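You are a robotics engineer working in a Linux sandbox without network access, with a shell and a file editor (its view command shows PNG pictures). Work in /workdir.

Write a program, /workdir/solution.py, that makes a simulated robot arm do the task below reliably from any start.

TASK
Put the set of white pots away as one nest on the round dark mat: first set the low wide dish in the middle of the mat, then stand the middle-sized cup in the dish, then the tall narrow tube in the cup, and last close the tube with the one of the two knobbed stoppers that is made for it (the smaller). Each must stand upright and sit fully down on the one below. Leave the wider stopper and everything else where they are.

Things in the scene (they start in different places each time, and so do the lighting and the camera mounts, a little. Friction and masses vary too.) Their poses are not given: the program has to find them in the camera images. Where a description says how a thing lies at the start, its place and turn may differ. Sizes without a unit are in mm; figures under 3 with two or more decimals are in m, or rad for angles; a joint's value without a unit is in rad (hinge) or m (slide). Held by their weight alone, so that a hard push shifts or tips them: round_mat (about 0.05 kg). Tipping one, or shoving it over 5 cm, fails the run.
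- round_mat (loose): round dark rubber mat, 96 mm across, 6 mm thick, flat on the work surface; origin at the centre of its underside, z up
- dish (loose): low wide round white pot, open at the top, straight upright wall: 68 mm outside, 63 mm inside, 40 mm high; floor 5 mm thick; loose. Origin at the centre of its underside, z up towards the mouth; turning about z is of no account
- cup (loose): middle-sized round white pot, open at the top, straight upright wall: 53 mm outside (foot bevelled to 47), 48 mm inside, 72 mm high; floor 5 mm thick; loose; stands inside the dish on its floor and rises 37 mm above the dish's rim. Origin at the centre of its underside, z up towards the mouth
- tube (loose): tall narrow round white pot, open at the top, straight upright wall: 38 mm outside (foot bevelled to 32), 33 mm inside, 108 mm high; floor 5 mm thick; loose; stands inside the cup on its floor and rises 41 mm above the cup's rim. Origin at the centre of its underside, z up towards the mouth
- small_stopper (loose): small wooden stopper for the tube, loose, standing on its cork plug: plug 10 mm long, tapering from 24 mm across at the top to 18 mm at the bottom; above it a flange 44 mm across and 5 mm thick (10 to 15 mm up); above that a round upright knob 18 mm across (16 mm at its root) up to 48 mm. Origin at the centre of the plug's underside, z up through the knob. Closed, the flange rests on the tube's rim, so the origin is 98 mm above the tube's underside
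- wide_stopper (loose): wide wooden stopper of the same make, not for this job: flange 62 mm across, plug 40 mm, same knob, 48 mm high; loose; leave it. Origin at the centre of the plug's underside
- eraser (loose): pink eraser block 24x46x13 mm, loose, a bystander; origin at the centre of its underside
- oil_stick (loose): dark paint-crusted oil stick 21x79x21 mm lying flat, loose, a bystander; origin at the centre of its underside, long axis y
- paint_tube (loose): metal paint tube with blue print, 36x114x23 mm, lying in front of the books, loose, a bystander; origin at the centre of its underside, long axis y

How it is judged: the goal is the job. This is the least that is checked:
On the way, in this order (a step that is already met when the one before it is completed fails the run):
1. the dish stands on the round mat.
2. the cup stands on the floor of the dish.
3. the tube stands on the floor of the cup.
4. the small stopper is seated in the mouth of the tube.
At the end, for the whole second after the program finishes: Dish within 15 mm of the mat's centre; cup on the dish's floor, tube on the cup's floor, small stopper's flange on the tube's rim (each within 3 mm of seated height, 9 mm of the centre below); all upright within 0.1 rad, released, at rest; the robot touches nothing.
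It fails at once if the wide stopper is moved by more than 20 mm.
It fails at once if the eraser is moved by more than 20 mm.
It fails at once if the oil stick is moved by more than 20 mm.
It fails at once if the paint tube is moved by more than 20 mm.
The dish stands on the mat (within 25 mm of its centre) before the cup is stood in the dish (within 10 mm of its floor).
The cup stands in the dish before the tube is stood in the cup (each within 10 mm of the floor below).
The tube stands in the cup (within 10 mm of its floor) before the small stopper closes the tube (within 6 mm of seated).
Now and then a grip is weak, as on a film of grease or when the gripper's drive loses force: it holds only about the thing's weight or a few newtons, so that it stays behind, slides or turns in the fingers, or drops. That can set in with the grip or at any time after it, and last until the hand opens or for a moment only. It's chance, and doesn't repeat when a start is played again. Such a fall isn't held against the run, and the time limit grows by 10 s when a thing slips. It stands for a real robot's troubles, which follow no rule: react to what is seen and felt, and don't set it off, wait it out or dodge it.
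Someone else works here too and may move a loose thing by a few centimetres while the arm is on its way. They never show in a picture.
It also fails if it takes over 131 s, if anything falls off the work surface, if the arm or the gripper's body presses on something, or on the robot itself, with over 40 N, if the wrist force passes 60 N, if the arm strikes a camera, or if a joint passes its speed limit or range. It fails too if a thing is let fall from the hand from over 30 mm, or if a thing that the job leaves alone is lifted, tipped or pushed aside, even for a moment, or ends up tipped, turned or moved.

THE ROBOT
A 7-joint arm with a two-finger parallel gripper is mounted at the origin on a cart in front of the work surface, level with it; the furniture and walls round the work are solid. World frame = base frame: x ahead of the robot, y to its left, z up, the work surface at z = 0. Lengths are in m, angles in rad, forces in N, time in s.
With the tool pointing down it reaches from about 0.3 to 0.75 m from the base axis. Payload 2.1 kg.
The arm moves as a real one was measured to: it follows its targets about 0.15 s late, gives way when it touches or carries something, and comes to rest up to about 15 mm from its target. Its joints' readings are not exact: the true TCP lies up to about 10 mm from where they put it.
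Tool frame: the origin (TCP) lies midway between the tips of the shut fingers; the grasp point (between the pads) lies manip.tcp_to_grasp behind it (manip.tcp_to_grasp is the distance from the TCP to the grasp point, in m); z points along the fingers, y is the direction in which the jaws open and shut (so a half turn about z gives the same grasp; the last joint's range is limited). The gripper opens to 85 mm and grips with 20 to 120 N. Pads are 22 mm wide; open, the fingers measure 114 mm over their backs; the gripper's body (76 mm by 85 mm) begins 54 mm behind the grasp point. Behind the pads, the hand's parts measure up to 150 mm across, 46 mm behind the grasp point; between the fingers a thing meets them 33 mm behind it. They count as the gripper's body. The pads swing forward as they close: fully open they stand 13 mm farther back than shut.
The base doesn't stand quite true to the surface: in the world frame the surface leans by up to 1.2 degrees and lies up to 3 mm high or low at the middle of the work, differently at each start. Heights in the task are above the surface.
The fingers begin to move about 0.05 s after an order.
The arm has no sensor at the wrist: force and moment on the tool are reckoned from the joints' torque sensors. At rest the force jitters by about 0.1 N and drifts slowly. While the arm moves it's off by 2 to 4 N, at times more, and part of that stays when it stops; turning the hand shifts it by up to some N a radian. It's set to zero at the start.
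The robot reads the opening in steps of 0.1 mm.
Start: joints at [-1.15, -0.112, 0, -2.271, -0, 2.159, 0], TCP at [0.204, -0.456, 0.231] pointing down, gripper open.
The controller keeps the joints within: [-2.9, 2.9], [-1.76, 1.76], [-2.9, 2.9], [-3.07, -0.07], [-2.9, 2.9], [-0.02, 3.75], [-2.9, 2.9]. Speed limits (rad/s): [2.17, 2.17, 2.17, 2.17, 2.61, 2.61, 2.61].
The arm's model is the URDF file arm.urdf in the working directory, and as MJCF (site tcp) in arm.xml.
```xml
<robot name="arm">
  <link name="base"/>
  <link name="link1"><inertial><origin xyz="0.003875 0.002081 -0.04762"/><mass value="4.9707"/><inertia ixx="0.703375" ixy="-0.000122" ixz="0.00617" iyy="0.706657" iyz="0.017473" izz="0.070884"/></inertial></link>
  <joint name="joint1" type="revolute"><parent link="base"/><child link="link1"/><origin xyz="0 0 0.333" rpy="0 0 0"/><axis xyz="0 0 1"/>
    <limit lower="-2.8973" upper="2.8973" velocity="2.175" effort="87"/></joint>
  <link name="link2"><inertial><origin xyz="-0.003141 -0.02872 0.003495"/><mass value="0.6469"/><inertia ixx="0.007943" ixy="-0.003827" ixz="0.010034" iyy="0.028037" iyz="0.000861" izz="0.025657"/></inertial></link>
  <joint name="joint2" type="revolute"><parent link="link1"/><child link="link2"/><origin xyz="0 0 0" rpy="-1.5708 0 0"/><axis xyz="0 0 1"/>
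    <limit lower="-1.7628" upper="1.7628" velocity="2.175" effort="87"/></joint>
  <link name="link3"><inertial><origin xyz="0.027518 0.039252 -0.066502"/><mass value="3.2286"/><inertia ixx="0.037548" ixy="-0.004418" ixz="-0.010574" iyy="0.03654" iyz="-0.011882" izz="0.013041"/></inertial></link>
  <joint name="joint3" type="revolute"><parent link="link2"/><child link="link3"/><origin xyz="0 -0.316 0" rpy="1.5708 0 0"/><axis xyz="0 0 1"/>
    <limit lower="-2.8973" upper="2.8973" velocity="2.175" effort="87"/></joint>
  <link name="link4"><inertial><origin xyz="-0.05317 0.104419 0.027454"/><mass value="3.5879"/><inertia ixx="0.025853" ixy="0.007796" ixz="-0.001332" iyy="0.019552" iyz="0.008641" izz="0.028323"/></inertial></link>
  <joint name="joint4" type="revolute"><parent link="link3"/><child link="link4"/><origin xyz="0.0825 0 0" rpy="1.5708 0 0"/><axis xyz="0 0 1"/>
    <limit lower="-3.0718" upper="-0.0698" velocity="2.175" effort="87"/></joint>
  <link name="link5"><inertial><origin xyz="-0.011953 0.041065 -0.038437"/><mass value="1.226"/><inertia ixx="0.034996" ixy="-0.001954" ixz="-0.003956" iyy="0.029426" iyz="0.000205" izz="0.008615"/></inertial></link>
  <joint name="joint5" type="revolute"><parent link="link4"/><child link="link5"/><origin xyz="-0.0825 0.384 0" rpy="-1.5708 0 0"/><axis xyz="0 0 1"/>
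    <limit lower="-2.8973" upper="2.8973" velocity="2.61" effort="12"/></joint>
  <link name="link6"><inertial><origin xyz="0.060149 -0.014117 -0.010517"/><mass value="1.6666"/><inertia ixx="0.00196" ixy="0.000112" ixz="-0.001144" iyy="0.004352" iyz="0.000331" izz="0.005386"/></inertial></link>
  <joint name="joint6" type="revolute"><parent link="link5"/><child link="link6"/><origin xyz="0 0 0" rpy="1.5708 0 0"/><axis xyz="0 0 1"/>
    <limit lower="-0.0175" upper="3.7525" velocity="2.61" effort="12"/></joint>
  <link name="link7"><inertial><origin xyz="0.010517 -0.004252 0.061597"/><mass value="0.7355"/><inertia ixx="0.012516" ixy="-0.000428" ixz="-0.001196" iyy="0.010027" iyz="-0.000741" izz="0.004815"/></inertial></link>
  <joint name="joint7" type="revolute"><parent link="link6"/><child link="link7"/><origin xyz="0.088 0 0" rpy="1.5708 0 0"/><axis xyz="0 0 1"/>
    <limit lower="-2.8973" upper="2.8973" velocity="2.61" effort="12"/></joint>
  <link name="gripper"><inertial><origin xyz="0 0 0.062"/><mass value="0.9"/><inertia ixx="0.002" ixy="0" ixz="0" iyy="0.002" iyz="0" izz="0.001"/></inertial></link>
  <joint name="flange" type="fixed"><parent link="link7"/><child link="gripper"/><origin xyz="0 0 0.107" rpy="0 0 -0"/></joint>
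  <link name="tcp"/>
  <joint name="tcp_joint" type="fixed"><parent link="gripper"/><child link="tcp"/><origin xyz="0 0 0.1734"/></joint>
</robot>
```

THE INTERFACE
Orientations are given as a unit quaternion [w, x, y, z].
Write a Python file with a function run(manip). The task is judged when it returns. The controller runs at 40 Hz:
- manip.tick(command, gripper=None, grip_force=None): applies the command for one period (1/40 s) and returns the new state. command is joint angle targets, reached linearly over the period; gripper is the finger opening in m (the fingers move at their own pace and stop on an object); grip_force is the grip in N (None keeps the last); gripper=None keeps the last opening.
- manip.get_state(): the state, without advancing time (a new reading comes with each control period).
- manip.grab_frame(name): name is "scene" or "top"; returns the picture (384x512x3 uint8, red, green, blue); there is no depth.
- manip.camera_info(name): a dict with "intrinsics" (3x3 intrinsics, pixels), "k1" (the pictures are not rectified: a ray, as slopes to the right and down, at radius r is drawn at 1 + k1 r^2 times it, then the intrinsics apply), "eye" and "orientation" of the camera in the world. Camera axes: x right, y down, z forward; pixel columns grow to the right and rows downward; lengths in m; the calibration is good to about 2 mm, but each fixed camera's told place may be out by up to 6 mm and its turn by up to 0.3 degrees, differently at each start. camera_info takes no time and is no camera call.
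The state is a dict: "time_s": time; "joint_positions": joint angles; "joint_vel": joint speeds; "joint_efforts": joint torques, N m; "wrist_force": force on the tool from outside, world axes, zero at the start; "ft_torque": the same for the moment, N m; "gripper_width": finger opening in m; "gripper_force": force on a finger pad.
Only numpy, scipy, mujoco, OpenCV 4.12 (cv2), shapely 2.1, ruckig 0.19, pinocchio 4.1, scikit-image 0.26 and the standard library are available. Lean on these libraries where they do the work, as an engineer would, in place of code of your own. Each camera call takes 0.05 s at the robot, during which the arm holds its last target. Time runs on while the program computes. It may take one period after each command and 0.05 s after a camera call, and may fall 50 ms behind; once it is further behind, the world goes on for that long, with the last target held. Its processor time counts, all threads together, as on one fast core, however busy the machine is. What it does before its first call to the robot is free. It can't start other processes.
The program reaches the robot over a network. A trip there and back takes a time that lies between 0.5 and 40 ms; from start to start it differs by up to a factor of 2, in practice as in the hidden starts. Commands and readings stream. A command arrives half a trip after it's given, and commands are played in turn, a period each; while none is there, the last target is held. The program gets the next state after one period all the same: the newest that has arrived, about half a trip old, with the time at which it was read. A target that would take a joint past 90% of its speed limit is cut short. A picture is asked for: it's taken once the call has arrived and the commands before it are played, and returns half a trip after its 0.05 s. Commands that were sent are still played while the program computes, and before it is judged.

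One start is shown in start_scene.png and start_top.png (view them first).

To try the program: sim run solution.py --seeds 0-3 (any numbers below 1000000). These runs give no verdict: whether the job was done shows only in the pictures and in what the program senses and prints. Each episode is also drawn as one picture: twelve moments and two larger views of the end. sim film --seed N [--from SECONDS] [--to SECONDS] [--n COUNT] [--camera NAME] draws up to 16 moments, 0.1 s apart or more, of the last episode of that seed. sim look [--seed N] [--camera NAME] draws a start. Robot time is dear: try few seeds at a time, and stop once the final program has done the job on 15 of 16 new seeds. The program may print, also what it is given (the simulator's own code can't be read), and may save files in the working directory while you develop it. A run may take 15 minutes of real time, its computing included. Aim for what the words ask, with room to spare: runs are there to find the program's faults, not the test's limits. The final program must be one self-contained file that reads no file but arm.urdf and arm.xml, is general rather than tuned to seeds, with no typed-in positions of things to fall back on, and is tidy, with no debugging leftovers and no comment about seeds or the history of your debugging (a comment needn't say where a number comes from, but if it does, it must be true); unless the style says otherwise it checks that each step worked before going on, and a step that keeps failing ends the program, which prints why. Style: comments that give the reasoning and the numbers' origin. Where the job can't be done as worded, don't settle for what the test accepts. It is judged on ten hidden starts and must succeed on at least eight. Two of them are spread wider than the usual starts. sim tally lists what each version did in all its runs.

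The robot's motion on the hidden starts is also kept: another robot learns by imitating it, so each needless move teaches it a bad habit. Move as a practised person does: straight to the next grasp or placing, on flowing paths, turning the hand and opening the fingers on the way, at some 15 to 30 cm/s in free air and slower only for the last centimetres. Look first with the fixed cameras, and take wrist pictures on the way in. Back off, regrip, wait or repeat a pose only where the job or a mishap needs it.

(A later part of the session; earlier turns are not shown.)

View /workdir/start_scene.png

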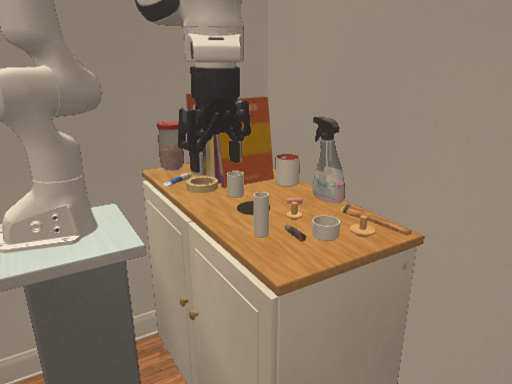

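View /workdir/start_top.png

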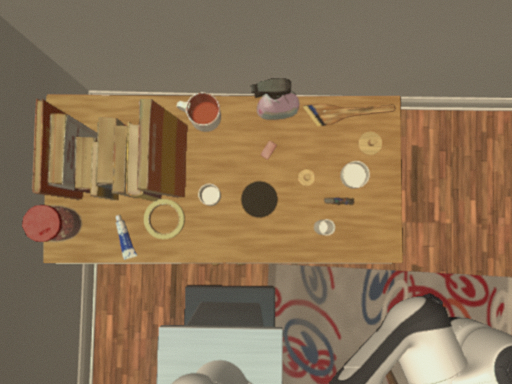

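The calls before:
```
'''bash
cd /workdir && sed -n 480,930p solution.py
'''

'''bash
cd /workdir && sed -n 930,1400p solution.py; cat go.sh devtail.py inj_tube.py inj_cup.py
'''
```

```text
        return cv2.dilate(mask, disc_kernel(margin))

    def pattern(self, view, name):
        """What to match for a thing: channel, outline, normals, and the pixels to ignore."""
        world, shape = self.world, SHAPES[name]
        ring_only = view.camera == "top" and name not in world.fallen
        hulls = self.hulls(view, name, [[shape.ring]] if ring_only else None)
        points, normals = outline_of(shapely.union_all([shapely.Polygon(hull) for hull in hulls]))
        beneath = world.nest[:world.nest.index(name)] if ring_only and name in world.nest else []
        hidden = self.cover(view, set(world.found) - {name, "mat", *beneath}, 1)
        if view.camera == "top":
            hidden |= self.barred
        if shape.tone == "odd":
            hidden |= cv2.dilate(np.uint8(~view.woody()), disc_kernel(2))
            # Some of the clutter (tape, brush) has the stopper's colour too.
            posts = world.project(view.camera, self.low_clutter[:, None, :3] - [[0, 0, 0], [0, 0, self.LOW]])
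            cv2.polylines(hidden, list(np.rint(posts).astype(np.int32)), False, 1, 4)
        return "rim" if ring_only and shape.tone == "pale" else shape.tone, points, normals, hidden

    def ring_pixel(self, view, name):
        origin, rotation = self.world.frame(name, view.q)
        return self.world.project(view.camera, origin + rotation[:, 2] * SHAPES[name].ring[1])

    def confirm(self, view, name, match):
        """Tell whether a match agrees with where the thing is held to be, and learn from it."""
        if match.merit < 0.2 or match.denial > 0.5 * match.support:
            return False
        # The same view again has the same errors, and a short arc from above is biased.
        views = self.world.best_view[name]
        news = match.support > views.get(view.camera, 0.4 if view.camera == "top" else 0.0) + 0.15
        noise = match.noise + (name == self.world.held) * view.unrest**2 * np.eye(2)
        agrees = self.world.observe(lambda: self.ring_pixel(view, name),
                                    self.ring_pixel(view, name) + match.shift, noise, learn=news)
        if agrees and news:
            views[view.camera] = match.support
        return agrees

    def follow(self, view, name, match, least_merit):
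        """Move a thing to a match, if its outline as seen from that place fits well enough."""
        world = self.world
        if name == world.held:
            if match.merit < least_merit:
                return False
            world.loosen_grip()
            return self.confirm(view, name, match)
        lever = world.frame(name)[1][:, 2] * SHAPES[name].ring[1]
        spot = world.unproject(view.camera, self.ring_pixel(view, name) + match.shift,
                               world.level(name) + lever[2])
        before = world.x.copy(), world.cov.copy()
        world.relocate(name, spot[0, :2] - lever[:2])
        match = view.refine(*self.pattern(view, name), np.zeros(2))
        if match.merit >= least_merit and self.confirm(view, name, match):
            return True
        world.x, world.cov = before
        return False

    def find(self, view, name, reach):
        """Measure a thing, and follow it if it has moved and the reach is more than NEAR.
        Returns "seen", "glimpsed", "hidden", or "gone" if its place is plainly empty."""
        pattern = self.pattern(view, name)
        # The scene camera looks down at some 23 degrees, which shortens the surface to 0.4.
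        flat = view.camera == "scene" and reach >= self.NUDGED
        rival = view.match(*pattern, np.array([reach, int(0.4 * reach) if flat else reach]))
        in_place = view.refine(*pattern, np.zeros(2))
        match = rival if rival.merit > in_place.merit + 0.08 else in_place
        if self.confirm(view, name, match):
            return "seen" if match.merit > self.CONVINCING else "glimpsed"
        # It takes more evidence to move a thing than to confirm it, unless its place looks empty.
        least_merit = 0.3 if in_place.merit < 0 and flat else self.CONVINCING
        if reach > self.NEAR and self.follow(view, name, match, least_merit):
            return "seen"
        return "gone" if in_place.denial > 0.25 else "hidden"

    def find_hand(self, view):
        """Measure the hand by a dark round part of it that does not change with the grip."""
        world = self.world
        q = np.r_[view.q[:6], 0.0]  # neither part is affected by the last joint
        position, rotation = world.tool(q)

        def pixels(local):
            return world.project(view.camera, position + local @ rotation.T)

        if view.camera == "top":
            # The slanted cap on top of the wrist; its figures are fitted to pictures.
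            centre = np.array([0.0002, 0.0024, -0.353])
            cap = circle(1, 0) * [0.0352, 0.0336, 0] @ pin.rpy.rpyToMatrix(0, -0.222, 0).T
            points, normals = outline_of(shapely.Polygon(pixels(centre + cap)))
        else:
            # The sides of the gripper's black barrel, and its border with the white flange.
            centre = np.array([0.0, 0.0, -0.155])
            barrel = pixels(np.vstack([circle(0.0375, -0.1734), circle(0.0375, -0.135)]))
            points, normals = outline_of(shapely.MultiPoint(barrel).convex_hull)
            sides = np.abs(normals[:, 0]) > 0.97
            to_eye = (world.eye("scene") - position) @ rotation
            facing = np.arctan2(to_eye[1], to_eye[0]) + np.linspace(-0.8, 0.8, 14)
            points = np.vstack([points[sides], pixels(circle(0.0315, -0.1734, facing))])
            normals = np.vstack([normals[sides], np.tile([0.0, -1.0], (len(facing), 1))])

        def pixel():
            origin, axes = world.tool(q)
            return world.project(view.camera, origin + axes @ centre)

        match = view.match("dark", points, normals, self.cover(view, (), 0), 14)
        if match.support > 0.65:
            world.observe(pixel, pixel() + match.shift, match.noise + view.unrest**2 * np.eye(2))

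    def survey(self):
        """First look, with the arm out of the way: every thing, and the clutter round them."""
        world, view = self.world, self.grab("top")
        self.map_surface(view)
        for name in SHAPES:
            world.x[world.index[name]] = world.eye("top")[:2]  # search out from the picture's middle
            if self.find(view, name, self.ANYWHERE) == "seen":
                world.found.append(name)
            elif name in NEST:
                raise Stuck(f"the {name} is nowhere to be seen")
        self.map_clutter(view)
        self.review(self.grab("scene"))

    def map_surface(self, view):
        """The surface is the rectangle round the largest patch of bare wood."""
        patches, _ = cv2.findContours(cv2.erode(1 - view.covered(), disc_kernel(2)),
                                      cv2.RETR_EXTERNAL, cv2.CHAIN_APPROX_SIMPLE)
        corners = cv2.boxPoints(cv2.minAreaRect(max(patches, key=cv2.contourArea)))
        self.surface = cv2.fillConvexPoly(self.cover(view, (), 0), np.int32(corners), 1)
        self.inland = cv2.erode(self.surface, np.ones((39, 39)))
        # Things are looked for up to a little beyond it, as a tall pot at the edge has its rim
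        # drawn there, but not on anything broader than the mat, such as the books.
        broad = cv2.morphologyEx(view.covered() & self.surface, cv2.MORPH_OPEN, np.ones((48, 48)))
        self.barred = broad | (1 - cv2.dilate(self.surface, disc_kernel(12)))

    def map_clutter(self, view):
        """Dot with points (x, y, top, radius 0) whatever else covers the wood."""
        covered, surface = view.covered(), cv2.erode(self.surface, disc_kernel(2))
        bare = self.world.unproject("top", 4 * np.argwhere((surface > covered)[::4, ::4].T), 0)
        places = [self.world[name] for name in self.world.found]
        self.bare = bare[cdist(bare[:, :2], places).min(1) < 0.15]
        covered &= 1 - self.cover(view, self.world.found, 4)
        self.free = surface & (1 - cv2.dilate(covered, disc_kernel(1)))
        # One picture gives no heights. What is over 60 mm broad (books, mug, bottle) counts as
        # tall; the narrower things lie flat.
        tall = cv2.morphologyEx(covered, cv2.MORPH_OPEN, disc_kernel(11))
        low = cv2.morphologyEx(covered - tall, cv2.MORPH_OPEN, disc_kernel(1))

        def dots(mask, height):
            mask = mask & surface
            borders, _ = cv2.findContours(mask, cv2.RETR_LIST, cv2.CHAIN_APPROX_NONE)
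            pixels = np.vstack([8 * np.argwhere(mask[::8, ::8].T), *(b[::3, 0] for b in borders)])
            spots = self.world.unproject("top", pixels, 0) if len(pixels) else np.empty((0, 3))
            return np.c_[spots + [0, 0, height], np.zeros(len(spots))]

        self.low_clutter, self.tall_clutter = dots(low, self.LOW), dots(tall, self.TALL)

    def well_on_surface(self, points):
        """Whether all points lie at least some 5 cm inside the surface's edge."""
        return sample(self.inland, self.world.project("top", points)).all()

    def review(self, view, skip=None):
        """Measure the hand and whatever things show. From above, also follow those that moved."""
        self.find_hand(view)
        for name in self.world.found:
            # From above, the inner pots of the nest are white on white.
            if name != skip and not (view.camera == "top" and name in self.world.nest[2:]):
                if self.find(view, name, self.NEAR) == "gone" and view.camera == "top":
                    self.find(view, name, self.NUDGED)

    def nest_top_shows(self, view):
        """Whether nothing in the picture speaks against the last thing being in its place."""
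        world, name = self.world, self.world.nest[-1]
        if name == "stopper":  # up there it has no wood behind it to show an outline against
            inside = cv2.erode(self.cover(view, [name], 0), disc_kernel(1))
            return view.coloured_like(name)[inside > 0].mean() > 0.5
        verdict = self.find(view, name, self.NUDGED if name == "dish" else self.NEAR)
        return verdict != "gone" and world.apart(name, world.nest[-2]) < 0.010

    def find_lost(self, name, top, scene):
        """Look for a thing that may stand anywhere, have dropped into place, or have toppled."""
        world, below = self.world, self.world.nest[-1]
        world.fallen.pop(name, None)
        # Only a nearly whole ring is proof of standing: a lying thing has round parts too.
        if (self.find(top, name, self.ANYWHERE) == "seen"
                and top.refine(*self.pattern(top, name), np.zeros(2)).merit > 0.6
                and self.find(scene, name, self.NEAR) != "gone"):
            if name == "dish" and world.apart(name, below) < 0.006:
                world.nest.append(name)
            return True
        if self.find_fallen(name, top, scene):
            return True
        world.fallen.pop(name, None)
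        world.assign(name, lambda: world[below], 0.003)
        world.nest.append(name)
        world.best_view[name] = {}
        if name == "stopper":
            return self.nest_top_shows(scene)
        return any([self.find(view, name, self.NEAR) in ("seen", "glimpsed") for view in (top, scene)])

    def find_fallen(self, name, top, scene):
        """Fit a thing that lies on its side to the patch of its colour that nothing explains."""
        world, shape = self.world, SHAPES[name]
        votes = {}  # per pixel: 1 for the thing's colour, -1 for another, 0 where others may hide it
        for view in (top, scene):
            own = cv2.morphologyEx(view.coloured_like(name), cv2.MORPH_OPEN, np.ones((3, 3)))
            others = self.cover(view, set(world.found) - {name, "mat"}, 2)
            votes[view] = (2 * np.float32(own) - 1) * (1 - others)
        patches = cv2.morphologyEx(np.uint8(votes[top] > 0) & self.free, cv2.MORPH_OPEN, disc_kernel(2))
        count, _, sizes, middles = cv2.connectedComponentsWithStats(patches)
        if count < 2 or not shape.rests:
            return False
        middle = world.unproject("top", middles[1 + sizes[1:, cv2.CC_STAT_AREA].argmax()], shape.ring[0])

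        def misfit(guess, tilt):
            x, y, heading = guess
            world.fallen[name] = (tilt, heading)
            world.x[world.index[name]] = (x, y) - world.frame(name)[1][:2, 2] * shape.height / 2
            total = 0.0
            for view, vote in votes.items():
                drawn = np.zeros(vote.shape, np.uint8)
                for hull in self.hulls(view, name):
                    cv2.fillConvexPoly(drawn, np.int32(16 * hull), 255, cv2.LINE_AA, shift=4)
                total -= np.vdot(np.float32(drawn), vote) / 255
            return total

        def polish(guess, tilt):
            simplex = guess + np.vstack([np.zeros(3), np.diag([0.005, 0.005, 0.3])])
            fit = minimize(misfit, guess, (tilt,), "Nelder-Mead",
                           options={"initial_simplex": simplex, "maxfev": 60})
            return fit.fun, tuple(fit.x), tilt

        _, guess, tilt = min(polish((*middle[0, :2], heading), tilt) for tilt in shape.rests
                             for heading in np.linspace(-np.pi, np.pi, 6, endpoint=False))
        _, guess, tilt = polish(guess, tilt)
        misfit(guess, tilt)
        if shape.tone == "pale" and self.mouth_evidence(top, name) + self.mouth_evidence(scene, name) < 0:
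            misfit(guess + np.array([0, 0, np.pi]), tilt)
        world.relocate(name, world[name])
        return self.find(top, name, self.NEAR) in ("seen", "glimpsed")

    def mouth_evidence(self, view, name):
        """Positive if a lying pot's mouth is at the end supposed. An open end shows the lit
        inside of the wall, while the foot faces sideways and so is dim."""
        world, shape = self.world, SHAPES[name]
        origin, rotation = world.frame(name)
        side = np.sign(rotation[:, 2] @ (world.eye(view.camera) - origin) - shape.height / 2)
        face = np.vstack([circle(share * shape.ring[0], shape.height * (side > 0)) for share in (0.3, 0.6)])
        pixels = world.project(view.camera, origin + face @ rotation.T).astype(np.float32)
        brightness = view.colour[..., 2].copy()
        lit = np.percentile(brightness[self.cover(view, [name], 0) > 0], 90)
        area = cv2.contourArea(cv2.convexHull(pixels))
        return side * area * (np.percentile(sample(brightness, pixels, cv2.INTER_LINEAR), 85) / lit - 0.8)


# ----------------------------------------------------------------------------------- motion

def ease(share):
    """Minimum-jerk progress; its peak rate is 1.875 times the mean."""
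    share = np.clip(share, 0, 1)
    return share**3 * (10 - 15 * share + 6 * share**2)


def stroke_time(change):
    """Time for a stroke in free air: it peaks near 0.3 m/s, and under 1.5 rad/s."""
    return max(0.35 + np.linalg.norm(change[:3]) / 0.2, 0.3 + np.linalg.norm(change[3:]) / 0.8)


def rise(height):
    return np.array([0, 0, height, 0, 0, 0.0])


class Arm:
    """Moves the tool, in terms of the joint readings, along a sum of overlapping strokes."""

    # The servo behaves as springs and dampers, in the joints and at the flange, with dry friction
    # and a delay. The figures are fitted to a logged motion in free air.
    JOINT_SPRING = np.diag([50, 25, 70, 25, 35, 33, 8.0])
    JOINT_DAMPER = np.diag([8, 7, 5, 7.5, 3, 3, 0.8])
    FLANGE_SPRING = np.repeat([850, 11.0], 3)
    FLANGE_DAMPER = np.repeat([34, 1.5], 3)
    FRICTION = np.array([1.25, 1.3, 1.35, 0.55, 0.5, 1.05, 0.25])
    DELAY = 0.077

    BRAKING = 0.2  # s to stop in a mishap

    def __init__(self, manip):
        self.manip, self.state = manip, manip.get_state()
        self.reference = self.q.copy()
        self.pose = pose_of(*forward(self.q))  # where the reference is now
        self.goal = self.pose.copy()  # where it will be once all strokes are played
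        self.strokes = []
        self.clock = 0.0
        self.opening = FULL_OPENING
        self.speed, self.sliding, self.trim, self.error = np.zeros((4, 7))
        self.history = deque([(self.state["time_s"], self.reference)], maxlen=8)
        self.forces = deque([0.0], maxlen=24)
        self.shaken_until = 0.0

    @property
    def push(self):
        """Upward force on the tool, against that of the last moments, since its zero wanders."""
        return self.forces[-1] - np.median(self.forces) if self.clock > self.shaken_until else 0.0

    @property
    def q(self):
        return self.state["joint_positions"]

    @property
    def time_left(self):
        return max([start + duration - self.clock for start, duration, _ in self.strokes] + [0])

    def pose_at(self, clock):
        return self.goal - sum(change * (1 - ease((clock - start) / duration))
                               for start, duration, change in self.strokes)

    def add(self, change, duration, delay=0.0):
        self.strokes.append((self.clock + delay, duration, change))
        self.goal = self.goal + change

    def run_out(self):
        """How far braking would carry the tool: the second half of a stroke at this speed."""
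        return (self.pose_at(self.clock + DT) - self.pose) / DT * self.BRAKING / 1.875

    def brake(self):
        way = self.run_out()
        self.strokes = [(self.clock - self.BRAKING, 2 * self.BRAKING, 2 * way)]
        self.goal = self.pose + way
        self.shaken_until = self.clock + 2 * self.BRAKING  # hard braking reads as some 8 N

    def halt(self):
        """Stop at the height that the tool has really reached."""
        self.strokes = []
        self.goal = np.r_[self.pose[:2], forward(self.q)[0][2], self.pose[3:]]
        self.pose, self.reference = self.goal, inverse(self.goal, self.reference)
        self.speed, self.error = np.zeros((2, 7))
        self.history = deque([(self.state["time_s"], self.reference)], maxlen=8)

    def tick(self, in_contact=False):
        """Play one period. In contact the feedback rests, or it would wind up against the thing."""
        self.clock += DT
        self.strokes = [stroke for stroke in self.strokes if stroke[0] + stroke[1] > self.clock]
        pose = self.pose_at(self.clock)
        q = inverse(pose, self.reference)
        step = q - self.reference
        # Friction changes sides smoothly, over the first few milliradians of a reversal.
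        self.sliding += (np.sign(step) - self.sliding) * (1 - np.exp(-np.abs(step) / 0.002))
        flange = jacobian(q, FLANGE)
        torque = (pin.crba(MODEL, DATA, q) @ (step / DT - self.speed) / DT
                  + (self.JOINT_DAMPER + flange.T * self.FLANGE_DAMPER @ flange) @ step / DT
                  + 0.9 * self.FRICTION * self.sliding)
        lead = np.linalg.solve(self.JOINT_SPRING + flange.T * self.FLANGE_SPRING @ flange, torque)
        if not in_contact:
            times, references = zip(*self.history)
            due = [np.interp(times[-1] - self.DELAY, times, joint) for joint in zip(*references)]
            self.error = due - self.q
            # The delay allows only low gains. At speed the error is mostly timing: not summed.
            pace = np.linalg.norm((pose - self.pose) * [1, 1, 1, 0.2, 0.2, 0.05]) / DT
            self.trim += 3.0 * DT * self.error / (1 + (pace / 0.05) ** 2)
        self.state = self.manip.tick(q + lead + 0.25 * self.error + self.trim, self.opening, GRIP_FORCE)
        self.pose, self.reference, self.speed = pose, q, step / DT
        self.history.append((self.state["time_s"], q))
        self.forces.append(self.state["wrist_force"][2])


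# -------------------------------------------------------------------------------------- job

GRIP_FORCE = 50.0
HOVER = 0.022  # room left under the fingers or their load, in passing and for the last look
TOUCH, KNOCK = 3.5, 8.0  # N upward that mean contact: above the reading's error creeping, moving
SLIDE = 0.024  # how far a thing can slide down the pads and still be held
LEANING = 0.25  # rad of pitch up to which the hand counts as upright
STEEPEST = 1.45  # rad of pitch beyond which the hand would lie level with the nest
TRIES = 6


def gaps(discs, obstacles):
    """Gaps [..., disc, obstacle] between level discs: sideways, and from underside to top."""
    distance = cdist(discs[..., :2].reshape(-1, 2), obstacles[:, :2]).reshape(*discs.shape[:-1], -1)
    return distance - discs[..., 3:] - obstacles[:, 3], discs[..., 2:3] - obstacles[:, 2]


def hand_room(pose, opening, obstacles):
    """Room round each part of the hand. Room below counts threefold: heights are surer."""
    hand = levelled(hand_discs(opening), pose[:3], rotation_of(pose[3:]), -1)
    beside, over = gaps(hand, obstacles)
    return np.maximum(beside, 3 * over).min(1, initial=np.inf)


def crowding(pose, opening, obstacles):
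    """Cost of the hand's parts coming within 25 mm of things: 10 for one that touches. Tall
    clutter is mapped as upright though it may lean away, so only a deep overlap rules a pose out."""
    room = hand_room(pose, opening, obstacles)
    return 10 * (np.clip(1 - room / 0.025, 0, None) ** 2).sum() if room.min() > -0.02 else np.inf


def forearm_room(q, obstacles):
    """Room round the forearm's end, which bulges sideways: balls of about 45 mm radius."""
    pin.forwardKinematics(MODEL, DATA, q)
    link = DATA.oMi[5]
    balls = link.translation + [(0, -0.01, 0), (0, 0.08, 0), (0, 0.06, -0.1)] @ link.rotation.T
    beside, over = gaps(np.c_[balls, np.zeros(len(balls))], obstacles)
    return np.hypot(beside.clip(0), over.clip(0)).min(initial=balls[:, 2].min()) - 0.045


def wrap(angle, period=2 * np.pi):
    return (angle + period / 2) % period - period / 2


def opening_for(name):
    """15 mm to spare on each side, as far as the gripper allows."""
    return min(SHAPES[name].girth + 0.03, FULL_OPENING)


class Job:
    def __init__(self, manip):
        self.world = World(manip)
        self.eyes = Eyes(manip, self.world)
        self.arm = Arm(manip)
        self.home = self.arm.goal  # known to be free, and out of the top camera's way

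    # Choosing poses. Their angles count from the surface's, until reading_for converts them.

    def obstacles(self, skip=None):
        """Level discs on top of all that the hand may pass over."""
        names = set(self.world.found) - {self.world.held, skip}
        return np.vstack([self.eyes.low_clutter,
                          *(levelled(SHAPES[name].discs, *self.world.frame(name), 1) for name in names)])

    def load_discs(self, origin, rotation):
        """Level discs under the held thing, for one or many poses of the tool."""
        world = self.world
        return levelled(SHAPES[world.held].discs, origin + rotation @ world["grip"],
                        rotation @ DOWN @ pin.rpy.rpyToMatrix(0, -world.slant, 0), -1)

    def grasp_pose(self, name, angles):
        """The pose at which the pads close on a thing's axis, near its top."""
        world, shape = self.world, SHAPES[name]
        (origin, rotation), tool = world.frame(name), world.lean() @ pin.rpy.rpyToMatrix(*angles) @ DOWN
        axis = rotation[:, 2]
        # From that point a pad reaches 10 mm forward, 28 mm back and 11 mm to each side. Its
        # leading corner must neither bite deeper than planned nor come within 3 mm of the surface.
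        across, _, along = axis @ tool
        lead = 0.011 * abs(across) + max(-0.010 * along, 0.028 * along)
        point = origin + axis * (shape.height - shape.bite + lead)
        point[2] = max(point[2], world.above(point[:2], 0.003)[2] + np.abs(tool[2]) @ [0.011, 0, 0.010])
        return np.r_[point + tool[:, 2] * (0.010 + tip_setback(shape.girth)), angles]

    def choose_grasp(self, name):
        """A standing thing is taken from above, leaning a little if something tall is near.
        A fallen one is taken with the hand slanted about half way towards its top, which leaves
        the other half for standing it up; failing that, from above, to be turned round."""
        if name in self.world.fallen:
            tilt, heading = self.world.fallen[name]
            pitches = [0.0] + [share * min(tilt, np.pi / 2) for share in (0.4, 0.5, 0.6)]
```

```text
            pitches = [0.0] + [share * min(tilt, np.pi / 2) for share in (0.4, 0.5, 0.6)]
            options = [((0, side * pitch, wrap(heading + half_turn)), 10 * (tilt - pitch) ** 2)
                       for pitch in pitches for side, half_turn in ((1, 0), (-1, np.pi))]
        else:
            options = [((0, pitch, yaw), cost + 25 * abs(pitch))
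                       for pitch in (0, -0.17, 0.17) for yaw, cost in self.yaws(self.world[name])]
        return self.choose(name, opening_for(name),
                           [(self.grasp_pose(name, angles), cost) for angles, cost in options])

    def setting_pose(self, spot, angles):
        """The pose that stands the held thing on a spot."""
        return np.r_[spot - self.world.lean() @ pin.rpy.rpyToMatrix(*angles) @ DOWN @ self.world["grip"], angles]

    def pose_below(self, reading):
        """The pose that stands the held thing on the surface, straight below a pose."""
        world = self.world
        origin, _ = world.frame(world.held, inverse(reading, self.arm.reference))
        return self.setting_pose(world.above(origin[:2], 0), (0, world.slant, reading[5]))

    def can_set_down(self, reading):
        """Whether the held thing is upright at a pose, with room below for it and the hand."""
        world, pose = self.world, self.pose_below(reading)
        obstacles = np.vstack([self.obstacles(), self.eyes.tall_clutter])
        beside, _ = gaps(np.r_[pose[:3], SHAPES[world.held].ring[0]], obstacles)
        return (abs(world.slant) < LEANING and beside.min() > 0.006
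                and crowding(pose, opening_for(world.held), obstacles) < 6)

    def yaws(self, xy):
        """Turns of the hand, with their costs. Jaws along the scene camera's line of sight are
        best: they fix the thing in the one direction which that camera judges badly."""
        sight = xy - self.world.eye("scene")[:2]
        best = np.arctan2(sight[1], sight[0]) - np.pi / 2
        return [(wrap(best + off), wrap(off, np.pi) ** 2)
                for off in np.linspace(-np.pi, np.pi, 48, endpoint=False)]

    def choose(self, name, opening, options):
        """The best pose for handling a thing. If the hand is slanted and there is no good way
        from here, it is first turned upright, high up."""
        best = self.cheapest(name, opening, options)
        if best is None and abs(self.arm.goal[4]) > 0.1:
            self.straighten()
            best = self.cheapest(name, opening, options)
        if best is None:
            raise Stuck(f"no pose for the {name} is within reach")
        return best

    def cheapest(self, name, opening, options):
        """The best of some (pose, cost), counting also the turn to it and the room round it."""
        obstacles = np.vstack([self.obstacles(skip=name), self.eyes.tall_clutter])
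        options = [(pose, cost + 0.5 * abs(pose[5] - self.arm.goal[5])) for pose, cost in options]
        best, least = None, np.inf
        for pose, cost in sorted(options, key=lambda option: option[1]):
            if cost < least:
                cost += crowding(pose, opening, obstacles)
            if cost < least:
                cost += self.strain(pose, opening, obstacles)
            if cost < least:
                best, least = pose, cost
        return best

    def strain(self, pose, opening, obstacles):
        """Cost of the way to a pose: joints at their limits or whirling, the forearm touching."""
        start = self.arm.goal
        try:
            path = joint_path(start, pose, self.arm.reference)
        except Stuck:
            return np.inf
        spare = np.minimum(path - MODEL.lowerPositionLimit, MODEL.upperPositionLimit - path)
        if spare.min() < 0.12 or sweep(path) > 5 or path[:, 3].max() > -0.9:  # elbow near straight
            return np.inf
        if max(abs(start[4]), abs(pose[4])) > LEANING:  # the wrist reaches far out sideways
            on_the_way = zip(np.linspace(start, pose, len(path))[1:], path[1:])
            if min(min(hand_room(step, opening, self.eyes.tall_clutter).min(), forearm_room(q, obstacles))
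                   for step, q in on_the_way) < 0.01 or hand_room(pose, opening, obstacles).min() < 0.003:
                return np.inf
        return max(sweep(path) - 2, 0) + 500 * max(0.005 - forearm_room(path[-1], obstacles), 0)

    def reading_for(self, pose, lift=0.0):
        """What the readings must show for the tool to truly stand at a pose, or lift above it."""
        lean = self.world.lean()
        true = pose_of(pose[:3] + lift * lean[:, 2], lean @ rotation_of(pose[3:]))
        true[5] = pose[5] + wrap(true[5] - pose[5])
        q = joint_path(self.arm.goal, true, self.arm.reference)[-1]
        return true + wrap(pose_of(*forward(q - self.world["joints"])) - true)

    # Moving.

    def tick(self, descending=False):
        """One period, feeling that the load is still firmly between the fingers."""
        arm, held = self.arm, self.world.held
        arm.tick()
        if held and arm.state["gripper_width"] < SHAPES[held].girth - 0.007:
            self.world.let_go(arm.q, 0.005)
            (arm.halt if descending else arm.brake)()
            raise Mishap("it slipped from the fingers")
        # The pads' force falls to a half or less some 0.3 s before a sliding load is lost.
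        if held and not descending and arm.state["gripper_force"] < 0.65 * GRIP_FORCE:
            if self.can_set_down(arm.pose + arm.run_out()):
                arm.brake()
                raise WeakGrip("the grip was weak")

    def come_to_rest(self):
        while self.arm.time_left:
            self.tick()

    def floor(self, poses, from_ends):
        """The least height of the TCP at each pose on a way, for the hand and its load to pass."""
        world, origins, rotations = self.world, poses[:, :3] * [1, 1, 0], rotation_of(poses[:, 3:])
        discs = levelled(hand_discs(self.arm.state["gripper_width"]), origins, rotations, -1)
        if world.held:
            discs = np.concatenate([discs, self.load_discs(origins, rotations)], 1)
        beside, over = gaps(discs, self.obstacles())
        # The berth widens away from the ends, up to the few centimetres a thing may be moved by.
        in_the_way = beside < np.minimum(0.004 + from_ends, 0.04)[:, None, None]
        ground = [world.above(xy, 0)[2] for xy in poses[:, :2]] - discs[..., 2].min(1)
        touching = np.maximum(ground, np.where(in_the_way, -over, -np.inf).max((1, 2)))
        return touching + np.minimum(0.01 + from_ends, HOVER)

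    def travel(self, goal, opening=None):
        """Arch over to a pose: up, across and down, overlapping as far as the obstacles allow.
        Returns just before the end, so that the next move can flow on from it."""
        arm = self.arm
        start, across = arm.goal, (goal - arm.goal) * [1, 1, 0, 1, 1, 1]
        length = np.hypot(*across[:2]) + 0.07 * np.linalg.norm(across[3:])  # at the hand's edge
        shares = np.linspace(0, 1, 31)
        from_ends = np.minimum(shares, 1 - shares) * length
        floor = self.floor(start + shares[:, None] * across, from_ends)
        top = max(floor.max() + min(0.05 * length, 0.008), start[2], goal[2])
        up, down = rise(top - start[2]), rise(goal[2] - top)
        up_time, across_time, down_time = map(stroke_time, (up, across, down))
        # No joint beyond 1.5 rad/s, some 70 % of the lowest speed limit.
        across_time = max(across_time, 1.875 * sweep(joint_path(start, goal, arm.reference)) / 1.5)
        times = np.arange(0, across_time, DT)
        progress = ease(times / across_time)

        def head_start(height, duration, floor):
            """How long the climb from one end must run before the hand may leave that end."""
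            needed = np.where(np.interp(progress, shares, from_ends) > 0.002,
                              np.interp(progress, shares, floor) - 1e-6, -np.inf)
            return next(lead for lead in np.arange(0, duration + 2 * DT, DT)
                        if np.all(height + (top - height) * ease((times + lead) / duration) >= needed))

        leave = head_start(start[2], up_time, floor)
        arrive = leave + across_time + head_start(goal[2], down_time, floor[::-1])
        arm.add(up, up_time)
        arm.add(across, across_time, leave)
        arm.add(down, down_time, max(arrive - down_time, 0.8 * up_time))
        clear = arm.clock + leave + 0.3 * across_time
        while arm.time_left > 0.2:
            if opening and arm.clock > clear:
                arm.opening = opening
            self.tick()

    def straighten(self):
        """Turn a slanted hand upright, at the start's height and on the way towards it."""
        options = [(np.r_[xy, self.home[2], 0, 0, yaw], abs(yaw - self.home[5]))
                   for xy in np.linspace(self.arm.goal[:2], self.home[:2], 3)
                   for yaw in np.arange(-2.5, 2, 0.5)]
        pose = self.cheapest(None, self.arm.state["gripper_width"], options)
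        if pose is None:
            raise Stuck("there is no safe way to turn the hand upright")
        self.travel(pose)
        self.come_to_rest()

    def descend(self, goal, feel=0.0):
        """Line up and go down to a pose, creeping the last stretch from feel above it to feel
        below it. Tells whether something was touched, in which case the arm has stopped."""
        arm = self.arm
        change = goal - arm.goal
        aside, down = change * [1, 1, 0, 1, 1, 1], rise(change[2] + feel)
        duration = 0.5 + abs(down[2]) / 0.14
        arm.add(aside, stroke_time(aside))
        arm.add(down, duration)
        if feel:
            arm.add(rise(-2 * feel), 0.9, duration - 0.4)
        for _ in range(round((arm.time_left + Arm.DELAY) / DT)):
            self.tick(descending=True)
            if arm.push > (TOUCH if feel and arm.time_left < 0.6 else KNOCK):
                arm.halt()
                return True
        return False

    def work_fingers(self, name, opening):
        """Open or shut the fingers, and use the time they take for a look with both cameras."""
        arm = self.arm
        arm.opening = opening
        arm.tick(in_contact=True)
        for camera in ("top", "scene"):
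            self.eyes.review(self.eyes.grab(camera), skip=name)
        widths = deque(maxlen=3)
        for _ in range(round(1.5 / DT)):
            arm.tick(in_contact=True)
            widths.append(arm.state["gripper_width"])
            if abs(widths[-1] - opening) < 0.002 or len(widths) == 3 and np.ptp(widths) < 0.0003:
                break

    def glance(self):
        """A scene picture on arrival, when the arm hides the place from the top camera."""
        view = self.eyes.grab("scene")
        self.eyes.find_hand(view)
        return view

    def stayed(self, view, name):
        """Follow a thing that someone may have moved, and tell whether it is where it was."""
        before = self.world[name]
        if self.eyes.find(view, name, Eyes.NUDGED) == "gone":
            raise Mishap(f"the {name} is no longer where it was")
        return np.linalg.norm(self.world[name] - before) < 0.008

    # The steps.

    def pick(self, name):
        world, eyes, shape = self.world, self.eyes, SHAPES[name]
        for _ in range(TRIES):
            pose = self.choose_grasp(name)
            top = levelled(shape.discs, *world.frame(name), 1)[:, 2].max()
            lift = top + HOVER - pose[2] + 0.011 * abs(np.sin(pose[4]))
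            self.travel(self.reading_for(pose, lift), opening_for(name))
            if name == "dish":  # the tightest grasp comes before the hand was seen from above
                eyes.find_hand(eyes.grab("top"))
            view = self.glance()
            self.check_nest(view)
            if self.stayed(view, name):
                break
        else:
            raise Mishap("it does not stay put")
        if self.descend(self.reading_for(self.grasp_pose(name, pose[3:]))):
            raise Mishap("the fingers came down on something")
        self.grip(name)

    def grip(self, name):
        self.work_fingers(name, 0.0)
        # Under the grip the opening reads up to 3 mm less than the thing measures.
        if not -0.0055 < self.arm.state["gripper_width"] - SHAPES[name].girth < 0.003:
            raise Mishap("the fingers did not close on it squarely")
        self.world.take(name, self.arm.q)

    def carry_over(self, spot, lift):
        """Bring the held thing, upright, to lift above a spot; returns the hand's angles."""
        name = self.world.held
        pose = self.choose(name, SHAPES[name].girth + 0.016,
                           [(self.setting_pose(spot, (0, self.world.slant, yaw)), cost)
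                            for yaw, cost in self.yaws(spot[:2])])
        self.travel(self.reading_for(pose, lift))
        return pose[3:]

    def release(self):
        name = self.world.held
        self.world.let_go(self.arm.q, 0.0007)
        self.work_fingers(name, SHAPES[name].girth + 0.016)

    def place(self, name):
        world, shape, below = self.world, SHAPES[name], self.world.nest[-1]
        if abs(world.slant) > STEEPEST:
            raise Mishap("it lay where it could not be stood up")
        depth = SHAPES[below].seat + SHAPES[below].height - shape.seat  # from mouth to seat

        def seat():
            return world.frame(below)[0] + (shape.seat - SHAPES[below].seat) * world.lean()[:, 2]

        def shortfall():
            return (world.frame(name, self.arm.q)[0] - seat())[2]

        for _ in range(TRIES):
            angles = self.carry_over(seat(), depth + HOVER)
            view = self.glance()
            if all([self.stayed(view, base) for base in world.nest[:2]]):
                break
        else:
            raise Mishap("the nest does not stay put")
        for inner in world.nest[2:]:
            self.eyes.find(view, inner, Eyes.NEAR)
        self.eyes.find(view, name, Eyes.SLID)
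        touched = self.descend(self.reading_for(self.setting_pose(seat(), angles)), 0.006)
        # A pot that slid in the fingers lands early, yet deeper than it would on the rim, which
        # is 35 mm up or more. The stopper's plug would stand only 10 mm high on the tube's rim.
        if shortfall() > (0.005 if name == "stopper" else SLIDE):
            raise Mishap("it did not go fully down")
        if touched:
            world.observe(shortfall, 0.0, np.array([[0.001**2]]))
        world.nest.append(name)
        self.release()

    def check_nest(self, view):
        if len(self.world.nest) > 1 and not self.eyes.nest_top_shows(view):
            self.world.nest.pop()
            raise Mishap("it is not where it was set down")

    def withdraw(self):
        """Lift the fingers clear, far enough for the scene camera to see the stopper."""
        self.arm.add(rise(0.06), stroke_time(rise(0.06)))
        self.come_to_rest()
        self.check_nest(self.eyes.grab("scene"))

    # Mishaps.

    def set_down(self):
        """Stand the held thing on the surface below the hand."""
        for _ in range(TRIES):
            goal = self.reading_for(self.pose_below(self.arm.goal))
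            self.descend(goal, 0.003)
            if self.arm.goal[2] - goal[2] < SLIDE:
                return self.release()
        raise Stuck(f"something is in the way of setting the {self.world.held} down")

    def turn_round(self, name):
        """Lay a fallen thing down with its top towards the arm's starting place, which is free,
        so that a slanted hand can get at it from there."""
        arm, world = self.arm, self.world
        side, tilt = -np.sign(world.slant), abs(world.slant)
        here = world.tool(arm.q)[0]
        height = here[2] - world.above(here[:2], 0)[2]
        obstacles, options = np.vstack([self.obstacles(), self.eyes.tall_clutter]), []
        for xy in (here[:2], *self.eyes.bare[::7, :2]):
            heading = np.arctan2(*(self.home[:2] - xy)[::-1])
            pose = np.r_[world.above(xy, height), 0, 0, wrap(heading + (side < 0) * np.pi)]
            load = self.load_discs(pose[:3], rotation_of(pose[3:]))
            if gaps(load, obstacles)[0].min() > 0.01 and self.eyes.well_on_surface(load[:, :3]):
                slanted = pose + [0, 0, 0, 0, side * np.pi / 4, 0]
                options.append((pose, 10 * np.linalg.norm(xy - here[:2])
                                + crowding(slanted, opening_for(name), obstacles)))
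        pose = self.choose(name, opening_for(name), options)
        self.travel(self.reading_for(pose, HOVER))
        self.descend(self.reading_for(pose), 0.002)
        world.fallen[name] = (tilt, wrap(pose[5] + (side < 0) * np.pi))
        self.release()

    def recover(self, name, mishap, failures):
        """Grip afresh, or else find out where the thing and the nest are now."""
        arm, world, eyes = self.arm, self.world, self.eyes
        if isinstance(mishap, WeakGrip):
            self.set_down()
            return self.grip(name)
        if world.held and abs(world.slant) > STEEPEST:
            return self.turn_round(name)
        if world.held and failures > 1:  # it may sit askew in the fingers: put it back
            self.carry_over(world.above(world[name], 0), 2 * HOVER)
            self.set_down()
        elif not world.held:
            arm.opening = opening_for(name)
            self.come_to_rest()
            # Mostly the thing has just stayed behind, and a glance is enough to take it again.
            if failures == 1 and name not in world.fallen and arm.state["gripper_force"] < 1:
                seen = eyes.find(self.glance(), name, Eyes.NUDGED) == "seen"
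                if seen and world.apart(name, "mat") > SHAPES["mat"].ring[0] + SHAPES[name].ring[0]:
                    return
        if abs(arm.goal[4]) > LEANING:
            self.straighten()
        lookout = self.home.copy()  # or nearer, at 0.33 m from the base, as close as the arm folds
        lookout[1] = np.clip(arm.goal[1], self.home[1], -np.sqrt(0.33**2 - self.home[0] ** 2))
        self.travel(lookout)
        self.come_to_rest()
        top, scene = eyes.grab("top"), eyes.grab("scene")
        world.found.remove(name)  # its place is in doubt, so it must not mask the others
        for view in (top, scene):
            eyes.review(view)
        world.found.append(name)
        if not world.held and not eyes.find_lost(name, top, scene):
            raise Stuck(f"the {name} is not to be found in a pose from which it can be taken")

    def do(self):
        world, failures, trouble = self.world, Counter(), None
        self.eyes.survey()
        while True:
            try:
                if len(world.nest) == len(NEST):
                    return self.withdraw()
                name = NEST[len(world.nest)]
                if trouble:
                    self.recover(name, trouble, failures[name])
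                    trouble = None
                elif world.held:
                    self.place(name)
                else:
                    self.pick(name)
            except Mishap as mishap:
                name, trouble = NEST[len(world.nest)], mishap
                failures[name] += 1
                if failures[name] == TRIES:
                    raise Stuck(f"{TRIES} tries with the {name} failed; in the last, {mishap}") from None


def run(manip):
    try:
        Job(manip).do()
    except Stuck as reason:
        print(f"Giving up: {reason}.")
    else:
        print("The nest stands on the mat, closed with the small stopper.")
#!/bin/bash
cat solution.py devtail.py $2 > dev.py; sim run dev.py --seeds $1 > o.txt; grep -v 'pkl\|printed:' o.txt | sed 's/(forces smoothed.*limit)//'
awk '/^seed/{s=$2+0} /pkl/{print "mv",$1,"data/r" s ".pkl"}' o.txt | sh

# ---- development wrapper
import pickle as _p, time as _t, traceback as _tb, sys as _sys
class _Proxy:
    def __init__(s,m): s.m=m;s.log=[];s.pics=[];s.txt=[];s.tcp_to_grasp=m.tcp_to_grasp;s.job=None
    def camera_info(s,c): return s.m.camera_info(c)
    def get_state(s): return s.m.get_state()
    def tick(s,q,g=None,f=None):
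        g=_inject(s,g)
        st=s.m.tick(q,g,f);s.log.append((q,g,st,s.job.arm.pose));return st
    def grab_frame(s,c):
        a=s.m.get_state();im=s.m.grab_frame(c);b=s.m.get_state();w=s.job.world
        s.pics.append(dict(cam=c,im=im,a=a,b=b,t=a['time_s'],w={k:(v.copy() if hasattr(v,'copy') else v) for k,v in w.__dict__.items()}));return im
    def say(s,*a): s.txt.append((s.m.get_state()['time_s'],a))
def _inject(s,g): return g
_run=run
def run(manip):
    P=_Proxy(manip);last=[None]
    def wrap(cls,name,after=None,before=None):
        o=getattr(cls,name,None)
        if o is None: return
        def f(s,*a,**k):
            if before: before(s,*a,**k)
            r=o(s,*a,**k)
            if after: after(s,r,*a,**k)
            return r
        setattr(cls,name,f)
    def ms(): m=last[0];return round(m.support,2),round(m.denial,2),m.shift.round(1)
    wrap(Job,'__init__',lambda s,r,*a:setattr(P,'job',s))
    wrap(View,'match',lambda s,r,*a:last.__setitem__(0,r))
    wrap(Eyes,'find',lambda s,r,v,n,re:P.say('   ',v.camera,n,re,r,*ms(),(s.world[n]*1e3).round(1)))
    wrap(Eyes,'find_hand',lambda s,r,v:P.say('   ',v.camera,'HAND',*ms(),'tcp err',((s.world.tool(v.q)[0]-forward(v.q)[0])*1e3).round(1)))
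    wrap(World,'observe',lambda s,r,*a,**k:r or P.say('    rejected'))
    wrap(World,'relocate',before=lambda s,n,xy:P.log and P.say('!MOVED',n,((xy-s[n])*1e3).round(1)))
    wrap(World,'take',lambda s,r,n,*a:P.say('take',n,(s['grip']*1e3).round(1),P.log[-1][2]['gripper_width'],P.log[-1][2]['gripper_force']))
    wrap(World,'let_go',before=lambda s,q,sg:P.say('*let go',s.held,'grip',(s['grip']*1e3).round(1),'off seat',((s.frame(s.held,q)[0]-s.above(s[NEST[NEST.index(s.held)-1]],SHAPES[s.held].seat))*1e3).round(1)))
    wrap(Job,'travel',before=lambda s,g,*a,**k:P.say('travel',g.round(3)))
    wrap(Job,'descend',lambda s,r,*a,**k:P.say('touched',r),lambda s,g,*a,**k:P.say('descend',((g-s.arm.goal)*1e3).round(1)))
    wrap(Mishap,'__init__',before=lambda s,*a:P.say('!MISHAP',*a))
    wrap(Eyes,'find_fallen',lambda s,r,*a:P.say('!fallen',r,s.world.fallen))
    wrap(Eyes,'find_lost',lambda s,r,*a:P.say('!lost',r,s.world.nest))
    wrap(Eyes,'mouth_evidence',lambda s,r,*a:P.say('!mouth',r))
    try: _run(P)
    except BaseException: print(_tb.format_exc()[-1500:]);raise
    finally:
        n=f'/workdir/data/run_{_t.time_ns()}.pkl'
        txt=[f'{t:6.2f} '+' '.join(map(str,a)) for t,a in P.txt]
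        _p.dump(dict(log=P.log,pics=P.pics,txt=txt,info=P.job.world.info,eyes={k:v for k,v in P.job.eyes.__dict__.items() if k not in('manip','world')and isinstance(v,np.ndarray)}),open(n,'wb'))
        print('\n'.join(l for l in txt if l[7] in '!*'));print(n)
_I={'n':0}
def _inject(s,g):
    j=s.job
    if _I['n']==0 and j.world.held=='tube' and np.linalg.norm(j.arm.pose[:2]-j.world['tube'])>.45*j.world.apart('tube','mat'): _I['n']=1
    if 0<_I['n']<7: _I['n']+=1;return SHAPES['tube'].girth+.006
    return g
_I={'n':0}
def _inject(s,g):
    j=s.job
    if _I['n']==0 and j.world.held=='cup' and np.linalg.norm(j.arm.pose[:2]-j.world['cup'])>.45*j.world.apart('cup','mat'): _I['n']=1
    if 0<_I['n']<7: _I['n']+=1;return SHAPES['cup'].girth+.006
    return g
```

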